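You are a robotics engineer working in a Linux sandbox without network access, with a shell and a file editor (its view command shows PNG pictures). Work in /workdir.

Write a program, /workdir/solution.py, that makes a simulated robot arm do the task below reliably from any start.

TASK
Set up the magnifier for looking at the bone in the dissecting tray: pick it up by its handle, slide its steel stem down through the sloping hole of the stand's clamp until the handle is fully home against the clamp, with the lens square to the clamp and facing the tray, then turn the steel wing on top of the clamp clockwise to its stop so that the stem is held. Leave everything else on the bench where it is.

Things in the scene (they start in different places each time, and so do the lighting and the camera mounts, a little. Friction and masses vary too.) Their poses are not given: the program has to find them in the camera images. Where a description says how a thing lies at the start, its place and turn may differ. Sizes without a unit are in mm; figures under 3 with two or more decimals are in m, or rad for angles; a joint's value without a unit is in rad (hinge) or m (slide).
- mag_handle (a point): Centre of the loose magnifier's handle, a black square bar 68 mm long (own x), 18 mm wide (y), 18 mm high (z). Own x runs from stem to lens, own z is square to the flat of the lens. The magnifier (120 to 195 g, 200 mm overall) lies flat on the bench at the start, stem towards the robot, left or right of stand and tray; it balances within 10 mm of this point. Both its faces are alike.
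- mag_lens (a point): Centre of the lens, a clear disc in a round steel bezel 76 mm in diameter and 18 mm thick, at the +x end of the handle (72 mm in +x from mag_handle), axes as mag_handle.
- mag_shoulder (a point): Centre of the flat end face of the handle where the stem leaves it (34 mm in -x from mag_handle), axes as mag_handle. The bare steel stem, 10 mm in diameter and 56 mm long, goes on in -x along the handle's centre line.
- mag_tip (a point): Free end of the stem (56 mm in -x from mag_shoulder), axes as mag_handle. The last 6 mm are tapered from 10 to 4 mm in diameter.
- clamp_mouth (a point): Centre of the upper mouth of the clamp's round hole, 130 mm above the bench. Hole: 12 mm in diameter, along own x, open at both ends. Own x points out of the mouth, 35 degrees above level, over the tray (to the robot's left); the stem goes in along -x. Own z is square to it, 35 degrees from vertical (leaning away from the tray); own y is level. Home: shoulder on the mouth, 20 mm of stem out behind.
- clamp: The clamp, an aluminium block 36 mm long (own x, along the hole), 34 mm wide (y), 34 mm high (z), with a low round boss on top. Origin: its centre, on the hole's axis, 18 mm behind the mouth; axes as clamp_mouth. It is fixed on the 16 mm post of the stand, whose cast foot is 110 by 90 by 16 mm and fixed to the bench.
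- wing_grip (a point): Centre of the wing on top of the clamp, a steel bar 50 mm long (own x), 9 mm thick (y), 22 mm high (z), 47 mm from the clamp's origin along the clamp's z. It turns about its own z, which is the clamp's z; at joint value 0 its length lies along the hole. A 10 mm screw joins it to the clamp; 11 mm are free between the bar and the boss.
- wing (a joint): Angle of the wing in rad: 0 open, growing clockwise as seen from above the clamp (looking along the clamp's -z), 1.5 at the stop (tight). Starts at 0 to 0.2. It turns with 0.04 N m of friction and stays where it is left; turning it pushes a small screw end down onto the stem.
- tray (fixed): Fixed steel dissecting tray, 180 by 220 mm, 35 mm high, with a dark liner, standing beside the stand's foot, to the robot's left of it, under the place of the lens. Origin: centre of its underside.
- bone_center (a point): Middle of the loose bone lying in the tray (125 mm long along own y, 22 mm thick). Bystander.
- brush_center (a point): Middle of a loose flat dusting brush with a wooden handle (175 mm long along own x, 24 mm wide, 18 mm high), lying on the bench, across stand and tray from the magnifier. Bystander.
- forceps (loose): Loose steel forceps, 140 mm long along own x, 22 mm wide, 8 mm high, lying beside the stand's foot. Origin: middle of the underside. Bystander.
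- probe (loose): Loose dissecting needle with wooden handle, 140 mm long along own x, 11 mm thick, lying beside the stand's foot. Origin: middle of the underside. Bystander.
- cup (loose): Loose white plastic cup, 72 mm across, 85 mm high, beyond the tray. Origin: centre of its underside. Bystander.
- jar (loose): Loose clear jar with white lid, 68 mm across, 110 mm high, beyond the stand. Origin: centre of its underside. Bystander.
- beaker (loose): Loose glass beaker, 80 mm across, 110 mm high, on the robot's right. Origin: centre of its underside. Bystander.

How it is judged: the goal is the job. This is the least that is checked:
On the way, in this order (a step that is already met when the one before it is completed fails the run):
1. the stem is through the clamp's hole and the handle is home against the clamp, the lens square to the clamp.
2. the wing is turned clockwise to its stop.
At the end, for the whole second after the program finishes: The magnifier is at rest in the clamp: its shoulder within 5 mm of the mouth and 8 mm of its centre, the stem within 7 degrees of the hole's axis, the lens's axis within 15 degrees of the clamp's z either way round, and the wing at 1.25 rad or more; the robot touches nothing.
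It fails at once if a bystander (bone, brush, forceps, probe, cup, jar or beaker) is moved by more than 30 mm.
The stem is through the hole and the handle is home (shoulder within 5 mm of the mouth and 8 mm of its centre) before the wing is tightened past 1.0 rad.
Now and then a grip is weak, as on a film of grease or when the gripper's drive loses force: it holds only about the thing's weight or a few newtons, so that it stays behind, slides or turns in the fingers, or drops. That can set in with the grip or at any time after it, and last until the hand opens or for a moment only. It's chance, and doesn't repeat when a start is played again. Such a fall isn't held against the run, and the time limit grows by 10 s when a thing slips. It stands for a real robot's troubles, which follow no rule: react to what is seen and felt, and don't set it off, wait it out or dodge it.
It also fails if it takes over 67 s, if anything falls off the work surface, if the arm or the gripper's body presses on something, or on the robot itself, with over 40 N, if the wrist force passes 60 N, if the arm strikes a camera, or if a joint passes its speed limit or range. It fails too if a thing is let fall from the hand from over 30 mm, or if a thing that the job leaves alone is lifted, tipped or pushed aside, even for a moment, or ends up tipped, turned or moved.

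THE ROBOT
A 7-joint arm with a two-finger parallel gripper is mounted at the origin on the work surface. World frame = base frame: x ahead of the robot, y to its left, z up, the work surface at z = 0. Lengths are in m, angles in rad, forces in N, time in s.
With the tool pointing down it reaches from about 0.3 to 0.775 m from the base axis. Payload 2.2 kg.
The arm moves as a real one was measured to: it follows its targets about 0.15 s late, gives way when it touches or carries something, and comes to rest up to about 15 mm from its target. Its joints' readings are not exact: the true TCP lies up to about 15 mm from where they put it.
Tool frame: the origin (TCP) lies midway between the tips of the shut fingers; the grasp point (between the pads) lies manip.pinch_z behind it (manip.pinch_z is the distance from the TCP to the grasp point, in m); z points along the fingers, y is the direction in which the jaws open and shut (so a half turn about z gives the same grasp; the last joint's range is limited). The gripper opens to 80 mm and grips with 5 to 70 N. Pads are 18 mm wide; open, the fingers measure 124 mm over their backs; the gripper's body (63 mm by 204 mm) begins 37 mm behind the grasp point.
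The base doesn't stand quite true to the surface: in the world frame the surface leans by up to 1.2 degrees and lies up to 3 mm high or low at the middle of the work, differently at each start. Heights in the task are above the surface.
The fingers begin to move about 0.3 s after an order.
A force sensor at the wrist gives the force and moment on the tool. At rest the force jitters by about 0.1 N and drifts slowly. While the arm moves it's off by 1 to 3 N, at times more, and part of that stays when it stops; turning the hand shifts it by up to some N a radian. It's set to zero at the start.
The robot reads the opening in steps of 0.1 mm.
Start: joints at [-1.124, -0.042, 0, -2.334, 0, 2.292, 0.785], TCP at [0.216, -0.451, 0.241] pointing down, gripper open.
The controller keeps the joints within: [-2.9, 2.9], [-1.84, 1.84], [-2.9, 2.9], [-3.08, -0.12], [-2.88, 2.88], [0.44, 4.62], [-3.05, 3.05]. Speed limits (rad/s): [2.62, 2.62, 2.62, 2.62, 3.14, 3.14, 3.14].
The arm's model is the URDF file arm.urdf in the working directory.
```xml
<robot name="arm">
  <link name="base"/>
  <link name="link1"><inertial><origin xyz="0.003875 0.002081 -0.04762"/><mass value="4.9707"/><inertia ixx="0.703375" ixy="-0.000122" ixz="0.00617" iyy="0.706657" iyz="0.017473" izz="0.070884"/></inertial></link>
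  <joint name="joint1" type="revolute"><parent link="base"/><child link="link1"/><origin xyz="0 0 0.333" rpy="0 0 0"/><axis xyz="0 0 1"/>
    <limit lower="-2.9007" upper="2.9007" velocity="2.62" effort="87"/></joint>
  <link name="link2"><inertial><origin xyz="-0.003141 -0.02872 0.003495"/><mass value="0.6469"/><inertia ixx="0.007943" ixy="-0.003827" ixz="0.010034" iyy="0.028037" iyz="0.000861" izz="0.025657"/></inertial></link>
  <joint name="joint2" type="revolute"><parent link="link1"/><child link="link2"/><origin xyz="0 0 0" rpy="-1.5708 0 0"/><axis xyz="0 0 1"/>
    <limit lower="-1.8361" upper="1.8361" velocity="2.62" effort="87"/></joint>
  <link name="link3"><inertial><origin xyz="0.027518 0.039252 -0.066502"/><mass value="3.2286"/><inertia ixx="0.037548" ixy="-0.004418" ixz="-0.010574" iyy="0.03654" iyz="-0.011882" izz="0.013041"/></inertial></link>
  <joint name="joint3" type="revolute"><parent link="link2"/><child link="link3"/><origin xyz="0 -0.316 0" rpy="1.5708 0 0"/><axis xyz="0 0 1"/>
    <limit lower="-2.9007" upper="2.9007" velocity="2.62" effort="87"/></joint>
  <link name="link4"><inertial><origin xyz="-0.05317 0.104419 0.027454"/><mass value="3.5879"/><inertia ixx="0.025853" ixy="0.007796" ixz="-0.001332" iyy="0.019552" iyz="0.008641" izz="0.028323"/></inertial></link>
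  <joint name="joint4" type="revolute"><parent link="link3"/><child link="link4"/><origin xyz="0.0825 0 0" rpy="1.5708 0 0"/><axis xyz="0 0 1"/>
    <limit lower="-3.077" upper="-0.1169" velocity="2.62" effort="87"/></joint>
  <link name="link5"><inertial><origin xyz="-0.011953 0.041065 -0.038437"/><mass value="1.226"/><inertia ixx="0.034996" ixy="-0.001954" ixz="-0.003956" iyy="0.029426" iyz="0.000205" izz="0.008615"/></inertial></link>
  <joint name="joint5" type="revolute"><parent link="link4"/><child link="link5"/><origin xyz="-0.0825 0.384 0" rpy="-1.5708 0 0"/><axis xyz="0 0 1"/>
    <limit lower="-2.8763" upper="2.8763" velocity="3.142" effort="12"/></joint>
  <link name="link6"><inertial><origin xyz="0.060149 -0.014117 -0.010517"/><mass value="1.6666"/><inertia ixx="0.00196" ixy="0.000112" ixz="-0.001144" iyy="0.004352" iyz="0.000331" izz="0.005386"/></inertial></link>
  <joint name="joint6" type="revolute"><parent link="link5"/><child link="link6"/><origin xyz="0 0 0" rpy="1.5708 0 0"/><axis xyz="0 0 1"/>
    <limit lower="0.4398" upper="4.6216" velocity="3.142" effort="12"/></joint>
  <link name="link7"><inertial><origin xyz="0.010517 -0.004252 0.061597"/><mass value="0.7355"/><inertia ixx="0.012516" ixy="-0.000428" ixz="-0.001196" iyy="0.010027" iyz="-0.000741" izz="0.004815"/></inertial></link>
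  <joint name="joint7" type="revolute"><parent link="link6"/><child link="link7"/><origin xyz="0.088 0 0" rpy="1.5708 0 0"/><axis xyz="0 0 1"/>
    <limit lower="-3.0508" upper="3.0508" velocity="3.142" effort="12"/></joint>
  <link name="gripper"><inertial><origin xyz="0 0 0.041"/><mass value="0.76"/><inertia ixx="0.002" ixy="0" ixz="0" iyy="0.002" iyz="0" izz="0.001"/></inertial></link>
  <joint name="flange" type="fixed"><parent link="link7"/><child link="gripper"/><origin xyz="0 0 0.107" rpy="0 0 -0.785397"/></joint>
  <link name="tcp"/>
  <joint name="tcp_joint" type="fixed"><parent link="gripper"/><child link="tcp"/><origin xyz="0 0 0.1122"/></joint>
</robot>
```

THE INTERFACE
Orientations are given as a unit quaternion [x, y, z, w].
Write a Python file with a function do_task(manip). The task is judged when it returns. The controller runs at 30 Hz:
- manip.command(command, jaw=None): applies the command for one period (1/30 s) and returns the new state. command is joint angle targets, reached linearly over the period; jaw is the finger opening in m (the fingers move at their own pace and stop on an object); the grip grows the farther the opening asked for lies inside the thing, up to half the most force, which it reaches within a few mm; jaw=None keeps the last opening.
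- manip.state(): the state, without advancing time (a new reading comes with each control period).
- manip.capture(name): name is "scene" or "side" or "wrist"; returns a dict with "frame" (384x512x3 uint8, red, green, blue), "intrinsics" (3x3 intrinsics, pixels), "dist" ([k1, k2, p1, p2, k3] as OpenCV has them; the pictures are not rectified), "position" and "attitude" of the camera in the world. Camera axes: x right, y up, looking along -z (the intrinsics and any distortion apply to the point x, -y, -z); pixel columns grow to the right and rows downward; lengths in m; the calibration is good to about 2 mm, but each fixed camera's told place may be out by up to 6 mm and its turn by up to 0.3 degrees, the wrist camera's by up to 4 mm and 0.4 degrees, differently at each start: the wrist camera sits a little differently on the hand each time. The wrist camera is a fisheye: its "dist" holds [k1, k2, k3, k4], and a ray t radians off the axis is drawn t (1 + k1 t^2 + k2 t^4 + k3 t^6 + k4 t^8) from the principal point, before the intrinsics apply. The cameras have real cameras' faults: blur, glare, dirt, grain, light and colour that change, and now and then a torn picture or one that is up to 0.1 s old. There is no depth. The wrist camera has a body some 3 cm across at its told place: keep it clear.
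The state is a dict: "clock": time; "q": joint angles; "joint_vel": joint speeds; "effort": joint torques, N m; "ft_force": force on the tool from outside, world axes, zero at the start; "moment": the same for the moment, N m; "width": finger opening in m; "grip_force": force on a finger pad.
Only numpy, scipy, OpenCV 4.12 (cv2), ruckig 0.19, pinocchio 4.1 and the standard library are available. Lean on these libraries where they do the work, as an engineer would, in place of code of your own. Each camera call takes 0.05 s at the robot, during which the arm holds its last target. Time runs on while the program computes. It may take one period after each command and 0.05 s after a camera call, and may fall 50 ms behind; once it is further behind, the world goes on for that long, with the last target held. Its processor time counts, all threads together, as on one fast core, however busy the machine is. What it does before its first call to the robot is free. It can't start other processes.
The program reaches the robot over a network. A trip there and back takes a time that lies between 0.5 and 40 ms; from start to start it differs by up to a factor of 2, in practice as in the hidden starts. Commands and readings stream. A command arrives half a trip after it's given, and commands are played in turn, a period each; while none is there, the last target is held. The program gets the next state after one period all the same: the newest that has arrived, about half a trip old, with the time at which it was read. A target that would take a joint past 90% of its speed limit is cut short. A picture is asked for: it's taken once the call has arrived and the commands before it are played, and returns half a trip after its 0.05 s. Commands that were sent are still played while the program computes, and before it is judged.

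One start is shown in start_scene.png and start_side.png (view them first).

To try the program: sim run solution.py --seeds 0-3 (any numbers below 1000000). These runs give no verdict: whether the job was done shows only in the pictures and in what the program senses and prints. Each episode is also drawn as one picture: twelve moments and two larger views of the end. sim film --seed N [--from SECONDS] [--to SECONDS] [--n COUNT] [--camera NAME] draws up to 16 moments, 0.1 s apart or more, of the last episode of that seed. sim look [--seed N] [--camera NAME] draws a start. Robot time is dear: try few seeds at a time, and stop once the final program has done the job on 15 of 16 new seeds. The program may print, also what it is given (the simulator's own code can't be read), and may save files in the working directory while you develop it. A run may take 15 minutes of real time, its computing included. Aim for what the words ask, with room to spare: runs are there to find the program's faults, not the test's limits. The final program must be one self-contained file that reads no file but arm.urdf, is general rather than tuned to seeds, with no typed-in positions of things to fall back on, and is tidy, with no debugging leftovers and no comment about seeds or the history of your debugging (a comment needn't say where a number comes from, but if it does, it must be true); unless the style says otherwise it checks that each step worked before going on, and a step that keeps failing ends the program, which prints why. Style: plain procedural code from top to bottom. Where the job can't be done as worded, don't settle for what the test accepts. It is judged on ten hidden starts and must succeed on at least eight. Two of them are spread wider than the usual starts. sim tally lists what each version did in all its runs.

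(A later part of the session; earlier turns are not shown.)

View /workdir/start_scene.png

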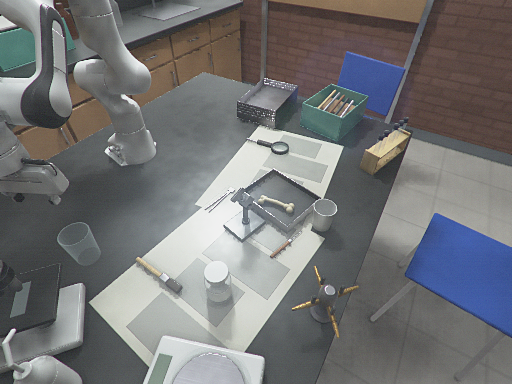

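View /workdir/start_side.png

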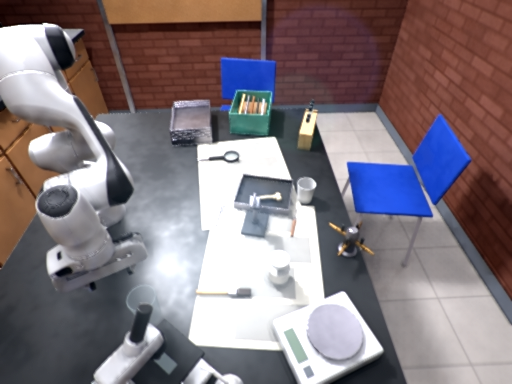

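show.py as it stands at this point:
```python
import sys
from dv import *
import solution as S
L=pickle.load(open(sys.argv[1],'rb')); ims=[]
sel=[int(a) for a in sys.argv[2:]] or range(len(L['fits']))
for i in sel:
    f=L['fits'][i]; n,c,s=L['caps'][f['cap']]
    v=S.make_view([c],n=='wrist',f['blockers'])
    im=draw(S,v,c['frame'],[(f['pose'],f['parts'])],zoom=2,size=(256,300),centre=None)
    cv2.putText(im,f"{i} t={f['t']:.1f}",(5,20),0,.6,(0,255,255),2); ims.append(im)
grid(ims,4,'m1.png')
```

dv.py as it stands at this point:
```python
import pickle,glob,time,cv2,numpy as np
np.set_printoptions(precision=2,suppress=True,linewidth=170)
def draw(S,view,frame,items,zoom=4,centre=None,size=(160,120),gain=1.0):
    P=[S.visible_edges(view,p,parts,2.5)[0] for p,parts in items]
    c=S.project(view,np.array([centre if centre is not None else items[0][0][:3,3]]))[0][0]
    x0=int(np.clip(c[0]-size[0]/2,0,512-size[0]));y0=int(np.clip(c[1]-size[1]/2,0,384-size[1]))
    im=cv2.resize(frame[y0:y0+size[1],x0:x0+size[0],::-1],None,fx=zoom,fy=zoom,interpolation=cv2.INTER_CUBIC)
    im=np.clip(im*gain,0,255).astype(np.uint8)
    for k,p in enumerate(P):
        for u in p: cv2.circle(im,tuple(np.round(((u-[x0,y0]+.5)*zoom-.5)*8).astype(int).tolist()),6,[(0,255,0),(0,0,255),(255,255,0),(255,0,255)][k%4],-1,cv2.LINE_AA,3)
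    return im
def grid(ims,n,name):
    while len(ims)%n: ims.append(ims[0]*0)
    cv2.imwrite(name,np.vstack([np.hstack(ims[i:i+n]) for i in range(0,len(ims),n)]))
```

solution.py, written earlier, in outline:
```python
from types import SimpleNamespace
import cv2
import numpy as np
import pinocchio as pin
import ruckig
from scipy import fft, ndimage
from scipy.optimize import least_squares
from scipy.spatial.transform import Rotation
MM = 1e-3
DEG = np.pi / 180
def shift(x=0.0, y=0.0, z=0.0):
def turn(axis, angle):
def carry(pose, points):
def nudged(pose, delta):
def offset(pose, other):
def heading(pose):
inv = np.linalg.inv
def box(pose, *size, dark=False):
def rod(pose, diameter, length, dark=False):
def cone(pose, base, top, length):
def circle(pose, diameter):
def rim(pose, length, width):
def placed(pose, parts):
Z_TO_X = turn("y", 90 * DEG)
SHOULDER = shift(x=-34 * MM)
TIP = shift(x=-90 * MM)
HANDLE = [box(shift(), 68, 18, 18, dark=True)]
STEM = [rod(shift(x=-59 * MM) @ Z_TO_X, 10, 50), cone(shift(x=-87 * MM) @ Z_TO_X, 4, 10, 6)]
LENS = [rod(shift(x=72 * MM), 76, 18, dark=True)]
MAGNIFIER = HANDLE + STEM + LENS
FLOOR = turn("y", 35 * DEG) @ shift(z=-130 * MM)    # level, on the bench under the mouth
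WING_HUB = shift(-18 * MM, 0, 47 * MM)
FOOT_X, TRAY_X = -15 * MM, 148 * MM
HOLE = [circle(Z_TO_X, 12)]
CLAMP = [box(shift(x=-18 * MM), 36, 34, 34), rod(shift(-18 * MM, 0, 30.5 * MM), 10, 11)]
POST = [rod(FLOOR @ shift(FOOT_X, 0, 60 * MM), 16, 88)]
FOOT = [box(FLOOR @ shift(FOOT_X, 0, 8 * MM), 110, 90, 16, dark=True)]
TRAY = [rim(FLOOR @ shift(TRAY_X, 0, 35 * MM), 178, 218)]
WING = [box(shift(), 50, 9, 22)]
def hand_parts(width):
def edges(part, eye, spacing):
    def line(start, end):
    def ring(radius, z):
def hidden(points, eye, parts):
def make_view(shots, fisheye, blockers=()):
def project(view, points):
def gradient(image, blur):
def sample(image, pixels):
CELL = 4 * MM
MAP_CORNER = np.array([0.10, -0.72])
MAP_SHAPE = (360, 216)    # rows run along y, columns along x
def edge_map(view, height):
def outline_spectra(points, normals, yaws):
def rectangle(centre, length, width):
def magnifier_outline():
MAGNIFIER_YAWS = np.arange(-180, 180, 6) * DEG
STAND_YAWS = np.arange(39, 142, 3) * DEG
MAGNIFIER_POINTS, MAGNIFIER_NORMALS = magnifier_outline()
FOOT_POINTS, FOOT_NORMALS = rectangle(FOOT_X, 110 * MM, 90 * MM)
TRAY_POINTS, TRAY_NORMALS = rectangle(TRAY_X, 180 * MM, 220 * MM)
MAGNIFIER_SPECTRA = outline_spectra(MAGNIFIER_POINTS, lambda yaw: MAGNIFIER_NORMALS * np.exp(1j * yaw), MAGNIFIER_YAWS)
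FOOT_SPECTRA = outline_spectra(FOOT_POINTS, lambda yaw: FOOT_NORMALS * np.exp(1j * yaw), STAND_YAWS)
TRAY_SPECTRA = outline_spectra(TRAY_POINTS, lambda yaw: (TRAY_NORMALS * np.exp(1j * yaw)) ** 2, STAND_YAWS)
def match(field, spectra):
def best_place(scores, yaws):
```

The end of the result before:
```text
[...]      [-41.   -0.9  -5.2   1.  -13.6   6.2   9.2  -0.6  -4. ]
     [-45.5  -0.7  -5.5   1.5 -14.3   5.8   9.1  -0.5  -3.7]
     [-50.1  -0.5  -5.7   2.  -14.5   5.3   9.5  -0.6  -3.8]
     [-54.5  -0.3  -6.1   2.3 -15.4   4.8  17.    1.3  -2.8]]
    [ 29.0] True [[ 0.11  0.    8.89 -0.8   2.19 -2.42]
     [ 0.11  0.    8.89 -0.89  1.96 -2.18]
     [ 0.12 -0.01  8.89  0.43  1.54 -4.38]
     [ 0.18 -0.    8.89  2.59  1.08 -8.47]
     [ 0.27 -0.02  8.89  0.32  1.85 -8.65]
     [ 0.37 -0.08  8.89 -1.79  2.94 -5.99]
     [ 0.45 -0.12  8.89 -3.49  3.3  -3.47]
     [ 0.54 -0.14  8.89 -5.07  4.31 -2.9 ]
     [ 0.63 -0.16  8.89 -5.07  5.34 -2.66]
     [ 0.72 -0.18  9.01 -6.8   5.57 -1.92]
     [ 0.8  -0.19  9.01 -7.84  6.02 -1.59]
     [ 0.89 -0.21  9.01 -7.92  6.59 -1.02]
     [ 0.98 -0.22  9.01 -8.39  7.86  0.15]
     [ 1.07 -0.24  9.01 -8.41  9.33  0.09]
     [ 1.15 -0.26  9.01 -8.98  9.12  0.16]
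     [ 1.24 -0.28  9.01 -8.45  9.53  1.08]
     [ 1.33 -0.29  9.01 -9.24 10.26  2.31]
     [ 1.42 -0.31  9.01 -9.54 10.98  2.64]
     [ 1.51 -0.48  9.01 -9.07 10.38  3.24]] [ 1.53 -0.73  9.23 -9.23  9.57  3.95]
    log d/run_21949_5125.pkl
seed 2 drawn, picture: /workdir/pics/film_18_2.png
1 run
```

```bash
cd /workdir; python3 show.py d/run_21949_5125.pkl
```

View /workdir/m1.png

View /workdir/pics/film_18_2.png

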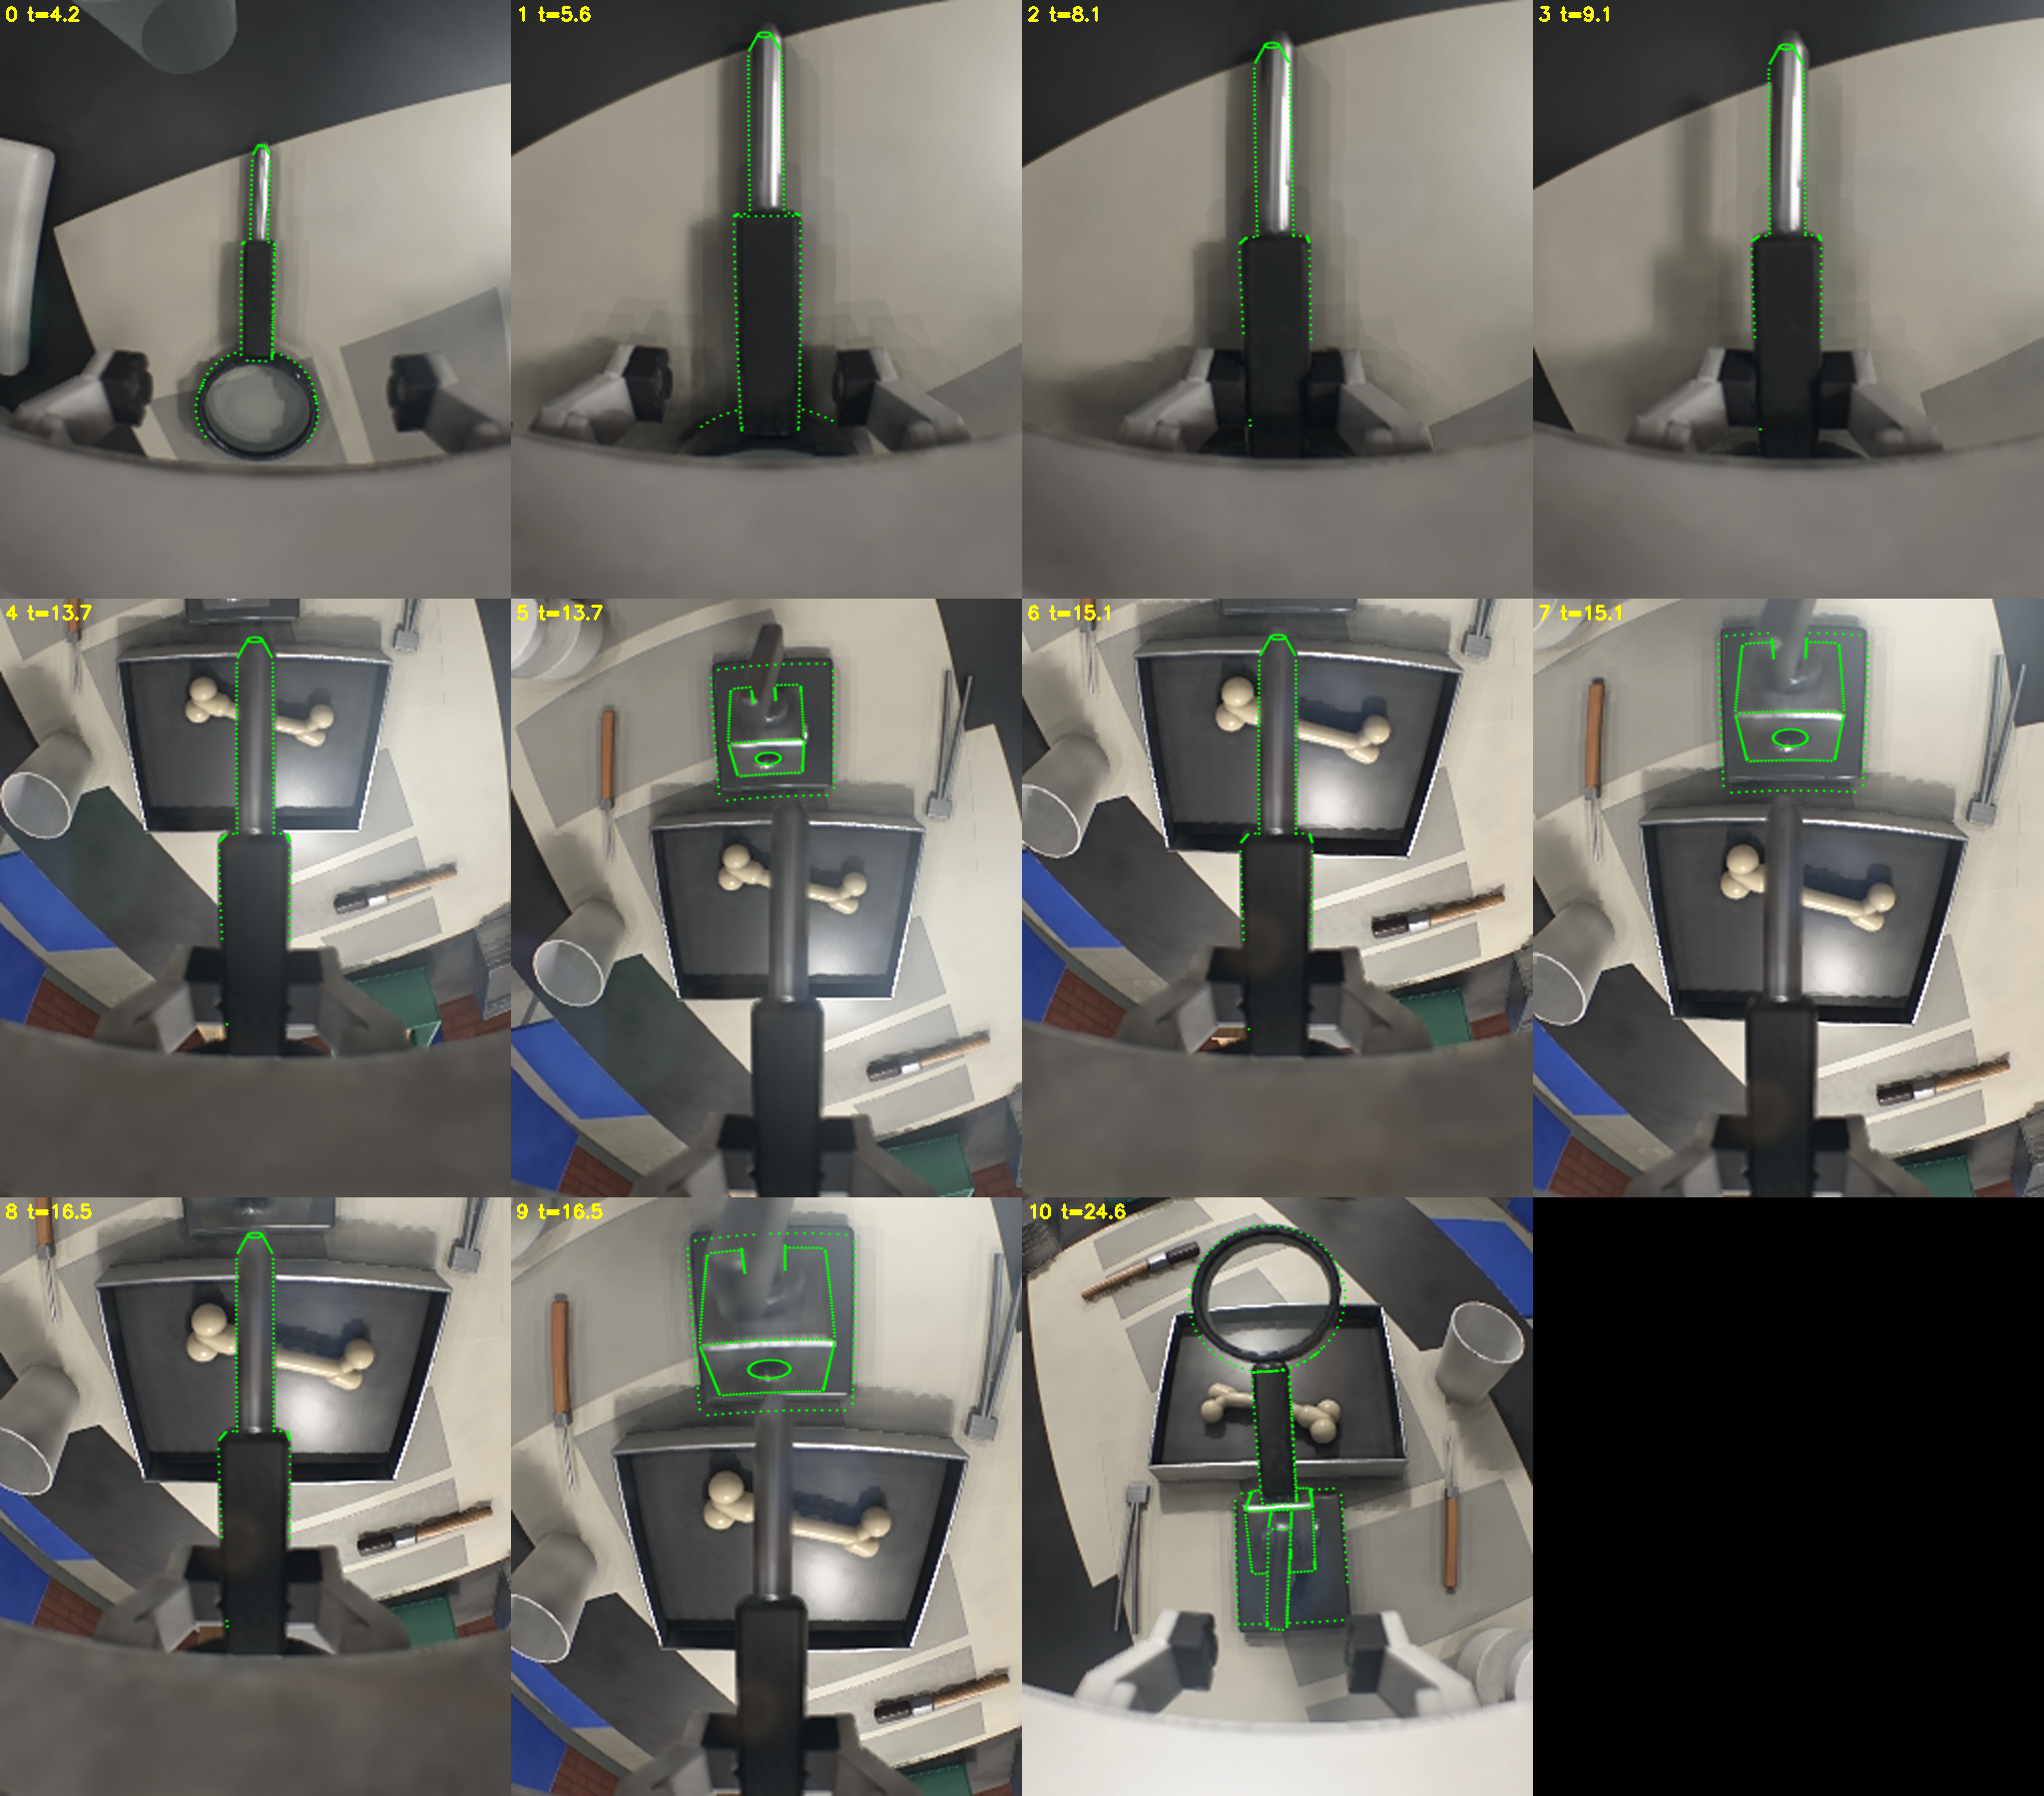

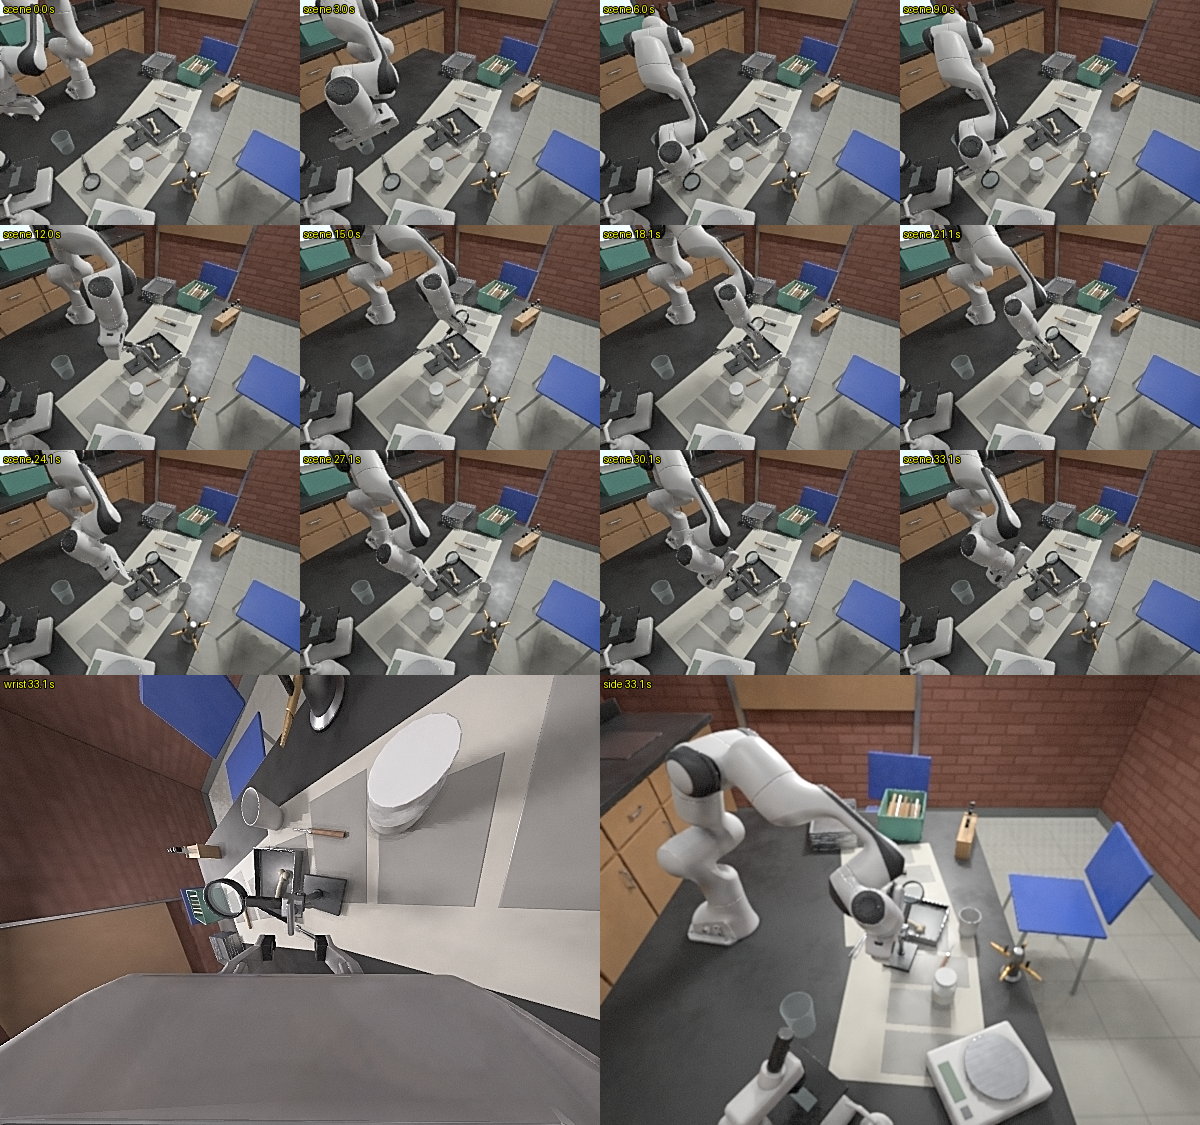

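```bash
cd /workdir; cat > t3.py <<'EOF'
from dv import *
L=pickle.load(open('d/run_21949_5125.pkl','rb'))
W=[c for n,c,s in L['caps'] if n=='wrist'][1::2]
print(len(W))
def z(i,x,y,w=128,k=5,g=1.4): return np.clip(cv2.resize(W[i]['frame'][y:y+w,x:x+w,::-1],None,fx=k,fy=k,interpolation=cv2.INTER_CUBIC)*g,0,255).astype(np.uint8)
grid([z(0,190,200),z(3,190,90),z(6,190,20),z(7,190,80),z(8,190,150),z(8,190,20),z(9,190,170),z(10,170,150),z(4,180,20)],3,'m1.png')
import solution as S
for k in range(0,len(L['cmd']),8):
    c,j,s,q=L['cmd'][k]; q=L['cmd'][max(k-3,0)][3]
    print(round(s['clock'],2),S.offset(S.tool_pose(q),S.tool_pose(s['q']))*1e3, s['ft_force'])
EOF
python3 t3.py
```

View /workdir/m1.png

```text
11
0.82 [-0.01  0.02  0.    0.02  0.01  0.28] [0.11 0.06 0.02]
1.09 [-0.61  1.62  2.12 -0.18  0.44 12.34] [-0.61 -0.36  0.25]
1.36 [-0.12  1.42  3.1  -2.4   2.64 15.33] [-1.54 -0.52 -2.19]
1.62 [-0.15  1.24  2.5  -1.34  2.45 -1.28] [ 0.7  -0.38 -1.1 ]
1.89 [-0.57  1.05  2.69 -1.01  3.09 -6.4 ] [-0.3  -0.11  1.76]
2.16 [-0.63  0.61  2.61 -1.62  3.73 -9.33] [-0.3   0.68  0.12]
2.42 [ -0.61   0.24   2.67  -2.53   3.97 -12.05] [-1.14  1.57  0.95]
2.69 [ -0.65   0.22   2.66  -3.05   3.89 -18.93] [-0.93 -0.29 -0.9 ]
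2.96 [ -1.59   0.2    2.73  -2.83   5.95 -34.61] [-0.21 -0.3   0.15]
3.23 [ -1.89   0.27   1.71  -2.22   5.65 -35.3 ] [-0.47 -0.2   0.09]
3.49 [ 0.2   1.19 -3.16  0.51  0.98 -6.61] [-1.06  0.31  1.86]
3.76 [-1.55  0.51  6.08 -0.54 -2.17  1.46] [-0.91  0.54 -1.51]
4.03 [-2.74  0.26  7.86 -0.78 -3.41  2.23] [-0.3  -0.08 -0.26]
4.46 [-2.91 -0.35  3.14  3.15 -9.67  2.86] [-0.34  0.17  0.47]
4.72 [ 2.18  0.07 -5.06  0.77  1.1  -0.47] [ 0.06 -0.08  2.22]
4.99 [ 1.85  0.03  0.11 -2.3   7.75 -1.65] [-1.2  -0.83 -2.06]
5.26 [-1.75 -0.53  6.23 -1.6   5.73  0.06] [ 0.12  0.01 -0.52]
5.53 [-4.09 -0.94  5.51 -0.22  1.4   1.17] [-0.88 -0.09  0.15]
5.96 [-4.86 -1.18  3.33  0.99 -1.85  1.11] [-0.52 -0.03  0.28]
6.22 [-3.85 -1.38 -1.64  0.9  -0.26  1.12] [-0.44 -0.08  0.42]
6.49 [-2.89 -1.   -1.93 -0.13  2.94  1.02] [-0.29 -0.04  0.34]
6.76 [-2.64 -1.5  -3.91  1.06  1.39  1.61] [ 0.94 -1.71  2.74]
7.03 [-0.55  0.04  0.84  0.06  1.42  0.21] [-0.35  0.3   0.21]
7.29 [-0.63 -0.04  0.5   0.39  0.54  0.31] [-0.55 -0.19  0.26]
7.56 [-0.64 -0.05  0.47  0.42  0.49  0.3 ] [-0.53 -0.09  0.23]
7.83 [-0.63 -0.04  0.48  0.58  0.56  0.28] [-0.46 -0.14  0.04]
8.27 [-0.63 -0.04  0.48  0.57  0.54  0.29] [-0.43 -0.03  0.13]
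8.53 [-0.98 -0.13  3.36  0.79  2.14  0.52] [ 0.13  0.29 -2.46]
8.8 [-1.3  -0.72 -0.45  2.66  2.71  1.71] [-0.04 -0.32  0.1 ]
9.07 [-1.09 -0.17 -0.54  0.84  3.16  0.43] [-0.16 -0.24 -1.44]
9.5 [-1.48  0.1   2.12  0.05  3.09 -0.37] [-0.56 -0.33 -3.17]
9.77 [-5.45 -0.84  4.63  1.3  -2.55  0.4 ] [-0.12 -1.07 -3.34]
10.03 [-3.51 -0.47  0.07 -0.87 -0.48  0.06] [-1.03  1.33 -0.91]
10.3 [-3.28 -0.53 -1.71 -2.79  2.15 -0.54] [ 0.5  -0.76 -0.48]
10.57 [-2.73 -0.48 -2.45 -3.42  4.55 -1.21] [-0.35 -0.02 -1.64]
10.83 [ -3.6   -2.39   0.42  -3.29   3.28 -15.92] [-1.23 -1.81 -1.22]
11.1 [ -3.9    0.43   0.06  -1.79   2.66 -12.64] [-2.6  -0.06 -1.2 ]
11.37 [-2.44  2.5  -0.24 -1.85  1.9   0.51] [-0.71 -1.53 -2.05]
11.63 [-0.82  3.6  -0.22 -2.21  2.35  3.15] [-0.31  0.74 -2.44]
11.9 [ 1.44  3.45 -0.36 -2.65  2.23  4.47] [-0.52 -0.12 -0.17]
12.17 [ 2.95  2.1  -0.35 -3.17  2.68  5.75] [ 1.08  1.5  -3.63]
12.43 [ 3.3   0.14 -0.24 -3.4   3.54  7.07] [ 0.36  0.66 -1.31]
12.7 [ 2.41 -1.46 -0.02 -2.93  4.41  8.81] [ 0.51 -1.18 -0.23]
12.97 [ 0.82 -2.09  0.24 -2.    4.83 11.08] [ 0.58 -1.09 -1.54]
13.23 [-1.54 -1.35  0.61 -0.42  5.01 28.02] [ 0.56  0.58 -1.51]
13.5 [-1.6  -0.5   0.6  -0.05  2.94 32.96] [-0.17 -0.1  -1.48]
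13.99 [-0.47 -0.48  0.44  0.23  3.48 24.66] [-0.1  -0.29 -1.55]
14.26 [-0.56  0.6  -1.71 -1.41 -0.26 -1.96] [-0.3   0.06 -0.25]
14.53 [  1.25   0.81   0.58   0.95  -3.16 -23.28] [-1.2  -0.66 -2.26]
14.79 [  0.77  -0.54   5.34   4.07  -2.9  -17.62] [-0.33  0.01 -2.19]
15.06 [  0.8   -0.69   5.51   4.51  -3.03 -17.23] [-0.38 -0.22 -1.54]
15.57 [ -0.78  -1.05   2.01   5.23  -2.48 -16.99] [-0.28  0.71 -0.56]
15.83 [ 0.79 -1.49 -1.98 -5.3   0.77 11.11] [-0.43 -0.15 -1.37]
16.1 [ 1.93 -1.09  4.12 -5.55  0.78 19.97] [-0.36  0.04 -1.46]
16.37 [ 1.23 -1.71  4.06 -2.1  -0.11 12.36] [-0.06 -0.34 -1.27]
16.85 [ 1.15 -1.8   4.01 -1.74 -0.29  8.98] [-0.03 -0.28 -1.43]
17.12 [-0.77 -2.6   2.39 -1.38 -1.46  2.78] [-0.05  0.46 -1.65]
17.38 [ 1.28 -2.45  2.3  -0.88 -0.82 -0.5 ] [-0.29  0.02 -1.61]
17.65 [ 1.35 -2.27  2.46 -1.26 -0.75 -0.74] [-0.02 -0.26 -1.65]
17.92 [-0.17 -1.45  1.73 -1.18 -0.12 -0.69] [-0.2  -0.43 -1.39]
18.18 [-4.21 -0.46  0.54  1.71 -5.24 -4.51] [ 2.82  2.52 -1.8 ]
18.45 [-3.13 -0.6   2.02  2.69 -4.58 -6.22] [ 2.38  2.38 -3.62]
18.72 [-3.1  -0.58  2.41  1.1  -5.07 -4.9 ] [ 2.53  2.36 -3.74]
18.98 [-3.68 -0.36  2.67  0.83 -5.35 -4.64] [ 2.38  3.05 -4.39]
19.25 [-10.19  -0.34   1.02   1.66 -10.22  -4.93] [ 3.29  6.82 -0.29]
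19.52 [-13.93  -0.05   0.4    0.48 -13.33  -6.48] [3.74 8.43 0.72]
19.78 [-14.29   0.2    0.71  -0.69 -14.45  -5.85] [3.51 8.83 0.99]
20.05 [-17.96   0.43   0.1   -0.74 -17.57  -6.35] [ 2.22 12.68  5.51]
20.48 [-18.01   0.44   0.1   -0.65 -17.91  -6.42] [ 2.18 12.12  4.84]
20.75 [-17.99   0.44   0.1   -0.64 -17.9   -6.42] [ 2.09 12.12  4.8 ]
21.02 [ 2.97 -0.61 -2.7   8.55 -8.92  5.41] [-0.16 -0.84  0.  ]
21.28 [ 1.44 -0.37 -2.12  7.59 -9.63  3.03] [-0.27 -0.13 -0.07]
21.55 [ -2.22   0.66   3.4    1.15   0.54 -12.72] [ 0.3   0.84 -1.74]
21.82 [ 0.19 -1.13 -2.35 -1.94  3.54 -7.46] [ 0.58 -1.86 -0.02]
22.08 [ 2.45 -1.82 -4.76 -5.92  2.17  0.56] [ 0.06 -1.07  0.96]
22.35 [ 2.07 -1.9  -4.48 -5.88  2.96 11.  ] [ 0.07 -0.09  0.18]
22.62 [ 0.92 -1.92 -1.91 -5.13  4.54 16.37] [ 0.32 -0.85  1.19]
22.88 [ 1.98  0.1  -1.9  -3.72  4.7   2.6 ] [-1.02 -0.47  0.33]
23.15 [ 1.38  0.6  -2.24 -5.02  4.92 -4.72] [-0.33 -0.52  1.17]
23.42 [ 1.16  1.29 -2.2  -6.42  2.98 -8.18] [0.54 0.56 0.51]
23.68 [  0.6    1.59  -2.21  -6.33   0.46 -10.79] [0.64 0.27 0.7 ]
23.95 [ -0.15   1.56  -2.13  -4.78  -1.35 -14.41] [-0.92 -1.15  0.13]
24.22 [ -0.82   1.38  -1.97  -3.39   0.59 -28.07] [-0.1   0.07  0.71]
24.48 [ -0.39   1.18  -1.42  -2.24   1.76 -28.91] [-0.32  0.07  0.56]
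24.98 [ -0.46   0.93   0.13  -0.25   4.72 -25.21] [-0.29 -0.01  0.36]
25.24 [ -0.54  -0.16  -1.18  -0.55   3.15 -12.93] [ 0.29 -0.53  0.57]
25.51 [-0.8  -1.38  1.88 -1.2  -1.17 -1.54] [-0.83 -0.11  0.86]
25.77 [-1.54 -0.69  5.57 -1.23 -4.02  5.69] [-0.26  0.09 -0.19]
26.04 [-1.91 -0.41  6.3  -1.3  -4.32  7.34] [-0.19 -0.12  0.54]
26.48 [-0.55  1.48  4.04 -6.07 -4.64  4.36] [-0.3  -0.02  0.21]
26.75 [-0.3   2.03  3.05 -7.93 -4.8   3.77] [-0.35 -0.22  0.21]
27.02 [-1.69  1.4   1.91 -5.92 -2.81  6.9 ] [-11.61   2.37   5.  ]
27.28 [-1.65 -0.14  1.81 -0.38  0.54  8.02] [-0.89  1.96 -2.18]
27.55 [-1.78 -1.64  1.73 14.65  4.88  6.47] [ 0.84  1.94 -8.24]
27.82 [-2.64 -3.92  1.73 32.7  -4.05 12.  ] [-4.45  3.48 -3.68]
28.08 [ -3.84  -5.94   1.62  41.23 -16.22   8.87] [-6.8   5.57 -1.92]
28.35 [ -5.5   -7.6    1.5   44.49 -28.97   6.44] [-8.48  7.07 -0.07]
28.62 [ -7.53  -8.79   1.39  42.79 -42.11   4.25] [-8.71  8.73  0.39]
28.88 [ -9.8   -9.43   1.31  37.03 -53.15   1.82] [-9.54 10.98  2.64]
29.15 [-11.54  -8.44   1.33  26.12 -59.12   4.69] [-8.04  8.93  2.42]
29.42 [ -5.81  -4.86   0.96  12.18 -32.37  -7.16] [ 2.36  3.62 -7.68]
29.68 [ -0.31  -0.51   0.19   0.57 -15.21  -2.26] [ 2.76  2.42 -7.66]
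29.95 [ -0.29  -0.5    0.18   0.71 -15.26  -2.18] [ 2.6   2.27 -7.59]
30.22 [  0.81  -0.4   -5.69  12.67 -17.05  -0.39] [-0.34  0.07  0.18]
30.48 [  0.52  -0.81  -5.54  14.27 -18.61  -0.56] [-0.13  0.02  0.25]
30.75 [  0.28  -1.19  -3.05  15.7  -20.63   1.04] [-0.05  0.51 -0.34]
31.02 [  0.36  -0.71   0.47  10.1  -13.98  12.15] [ 0.07 -0.77 -0.06]
31.28 [ 1.59  1.95 -5.97 -3.19  4.16  9.04] [-0.08 -0.88  0.37]
31.55 [ 1.73  2.38 -5.67 -3.44  4.55 -0.23] [-0.22  0.09 -0.29]
```

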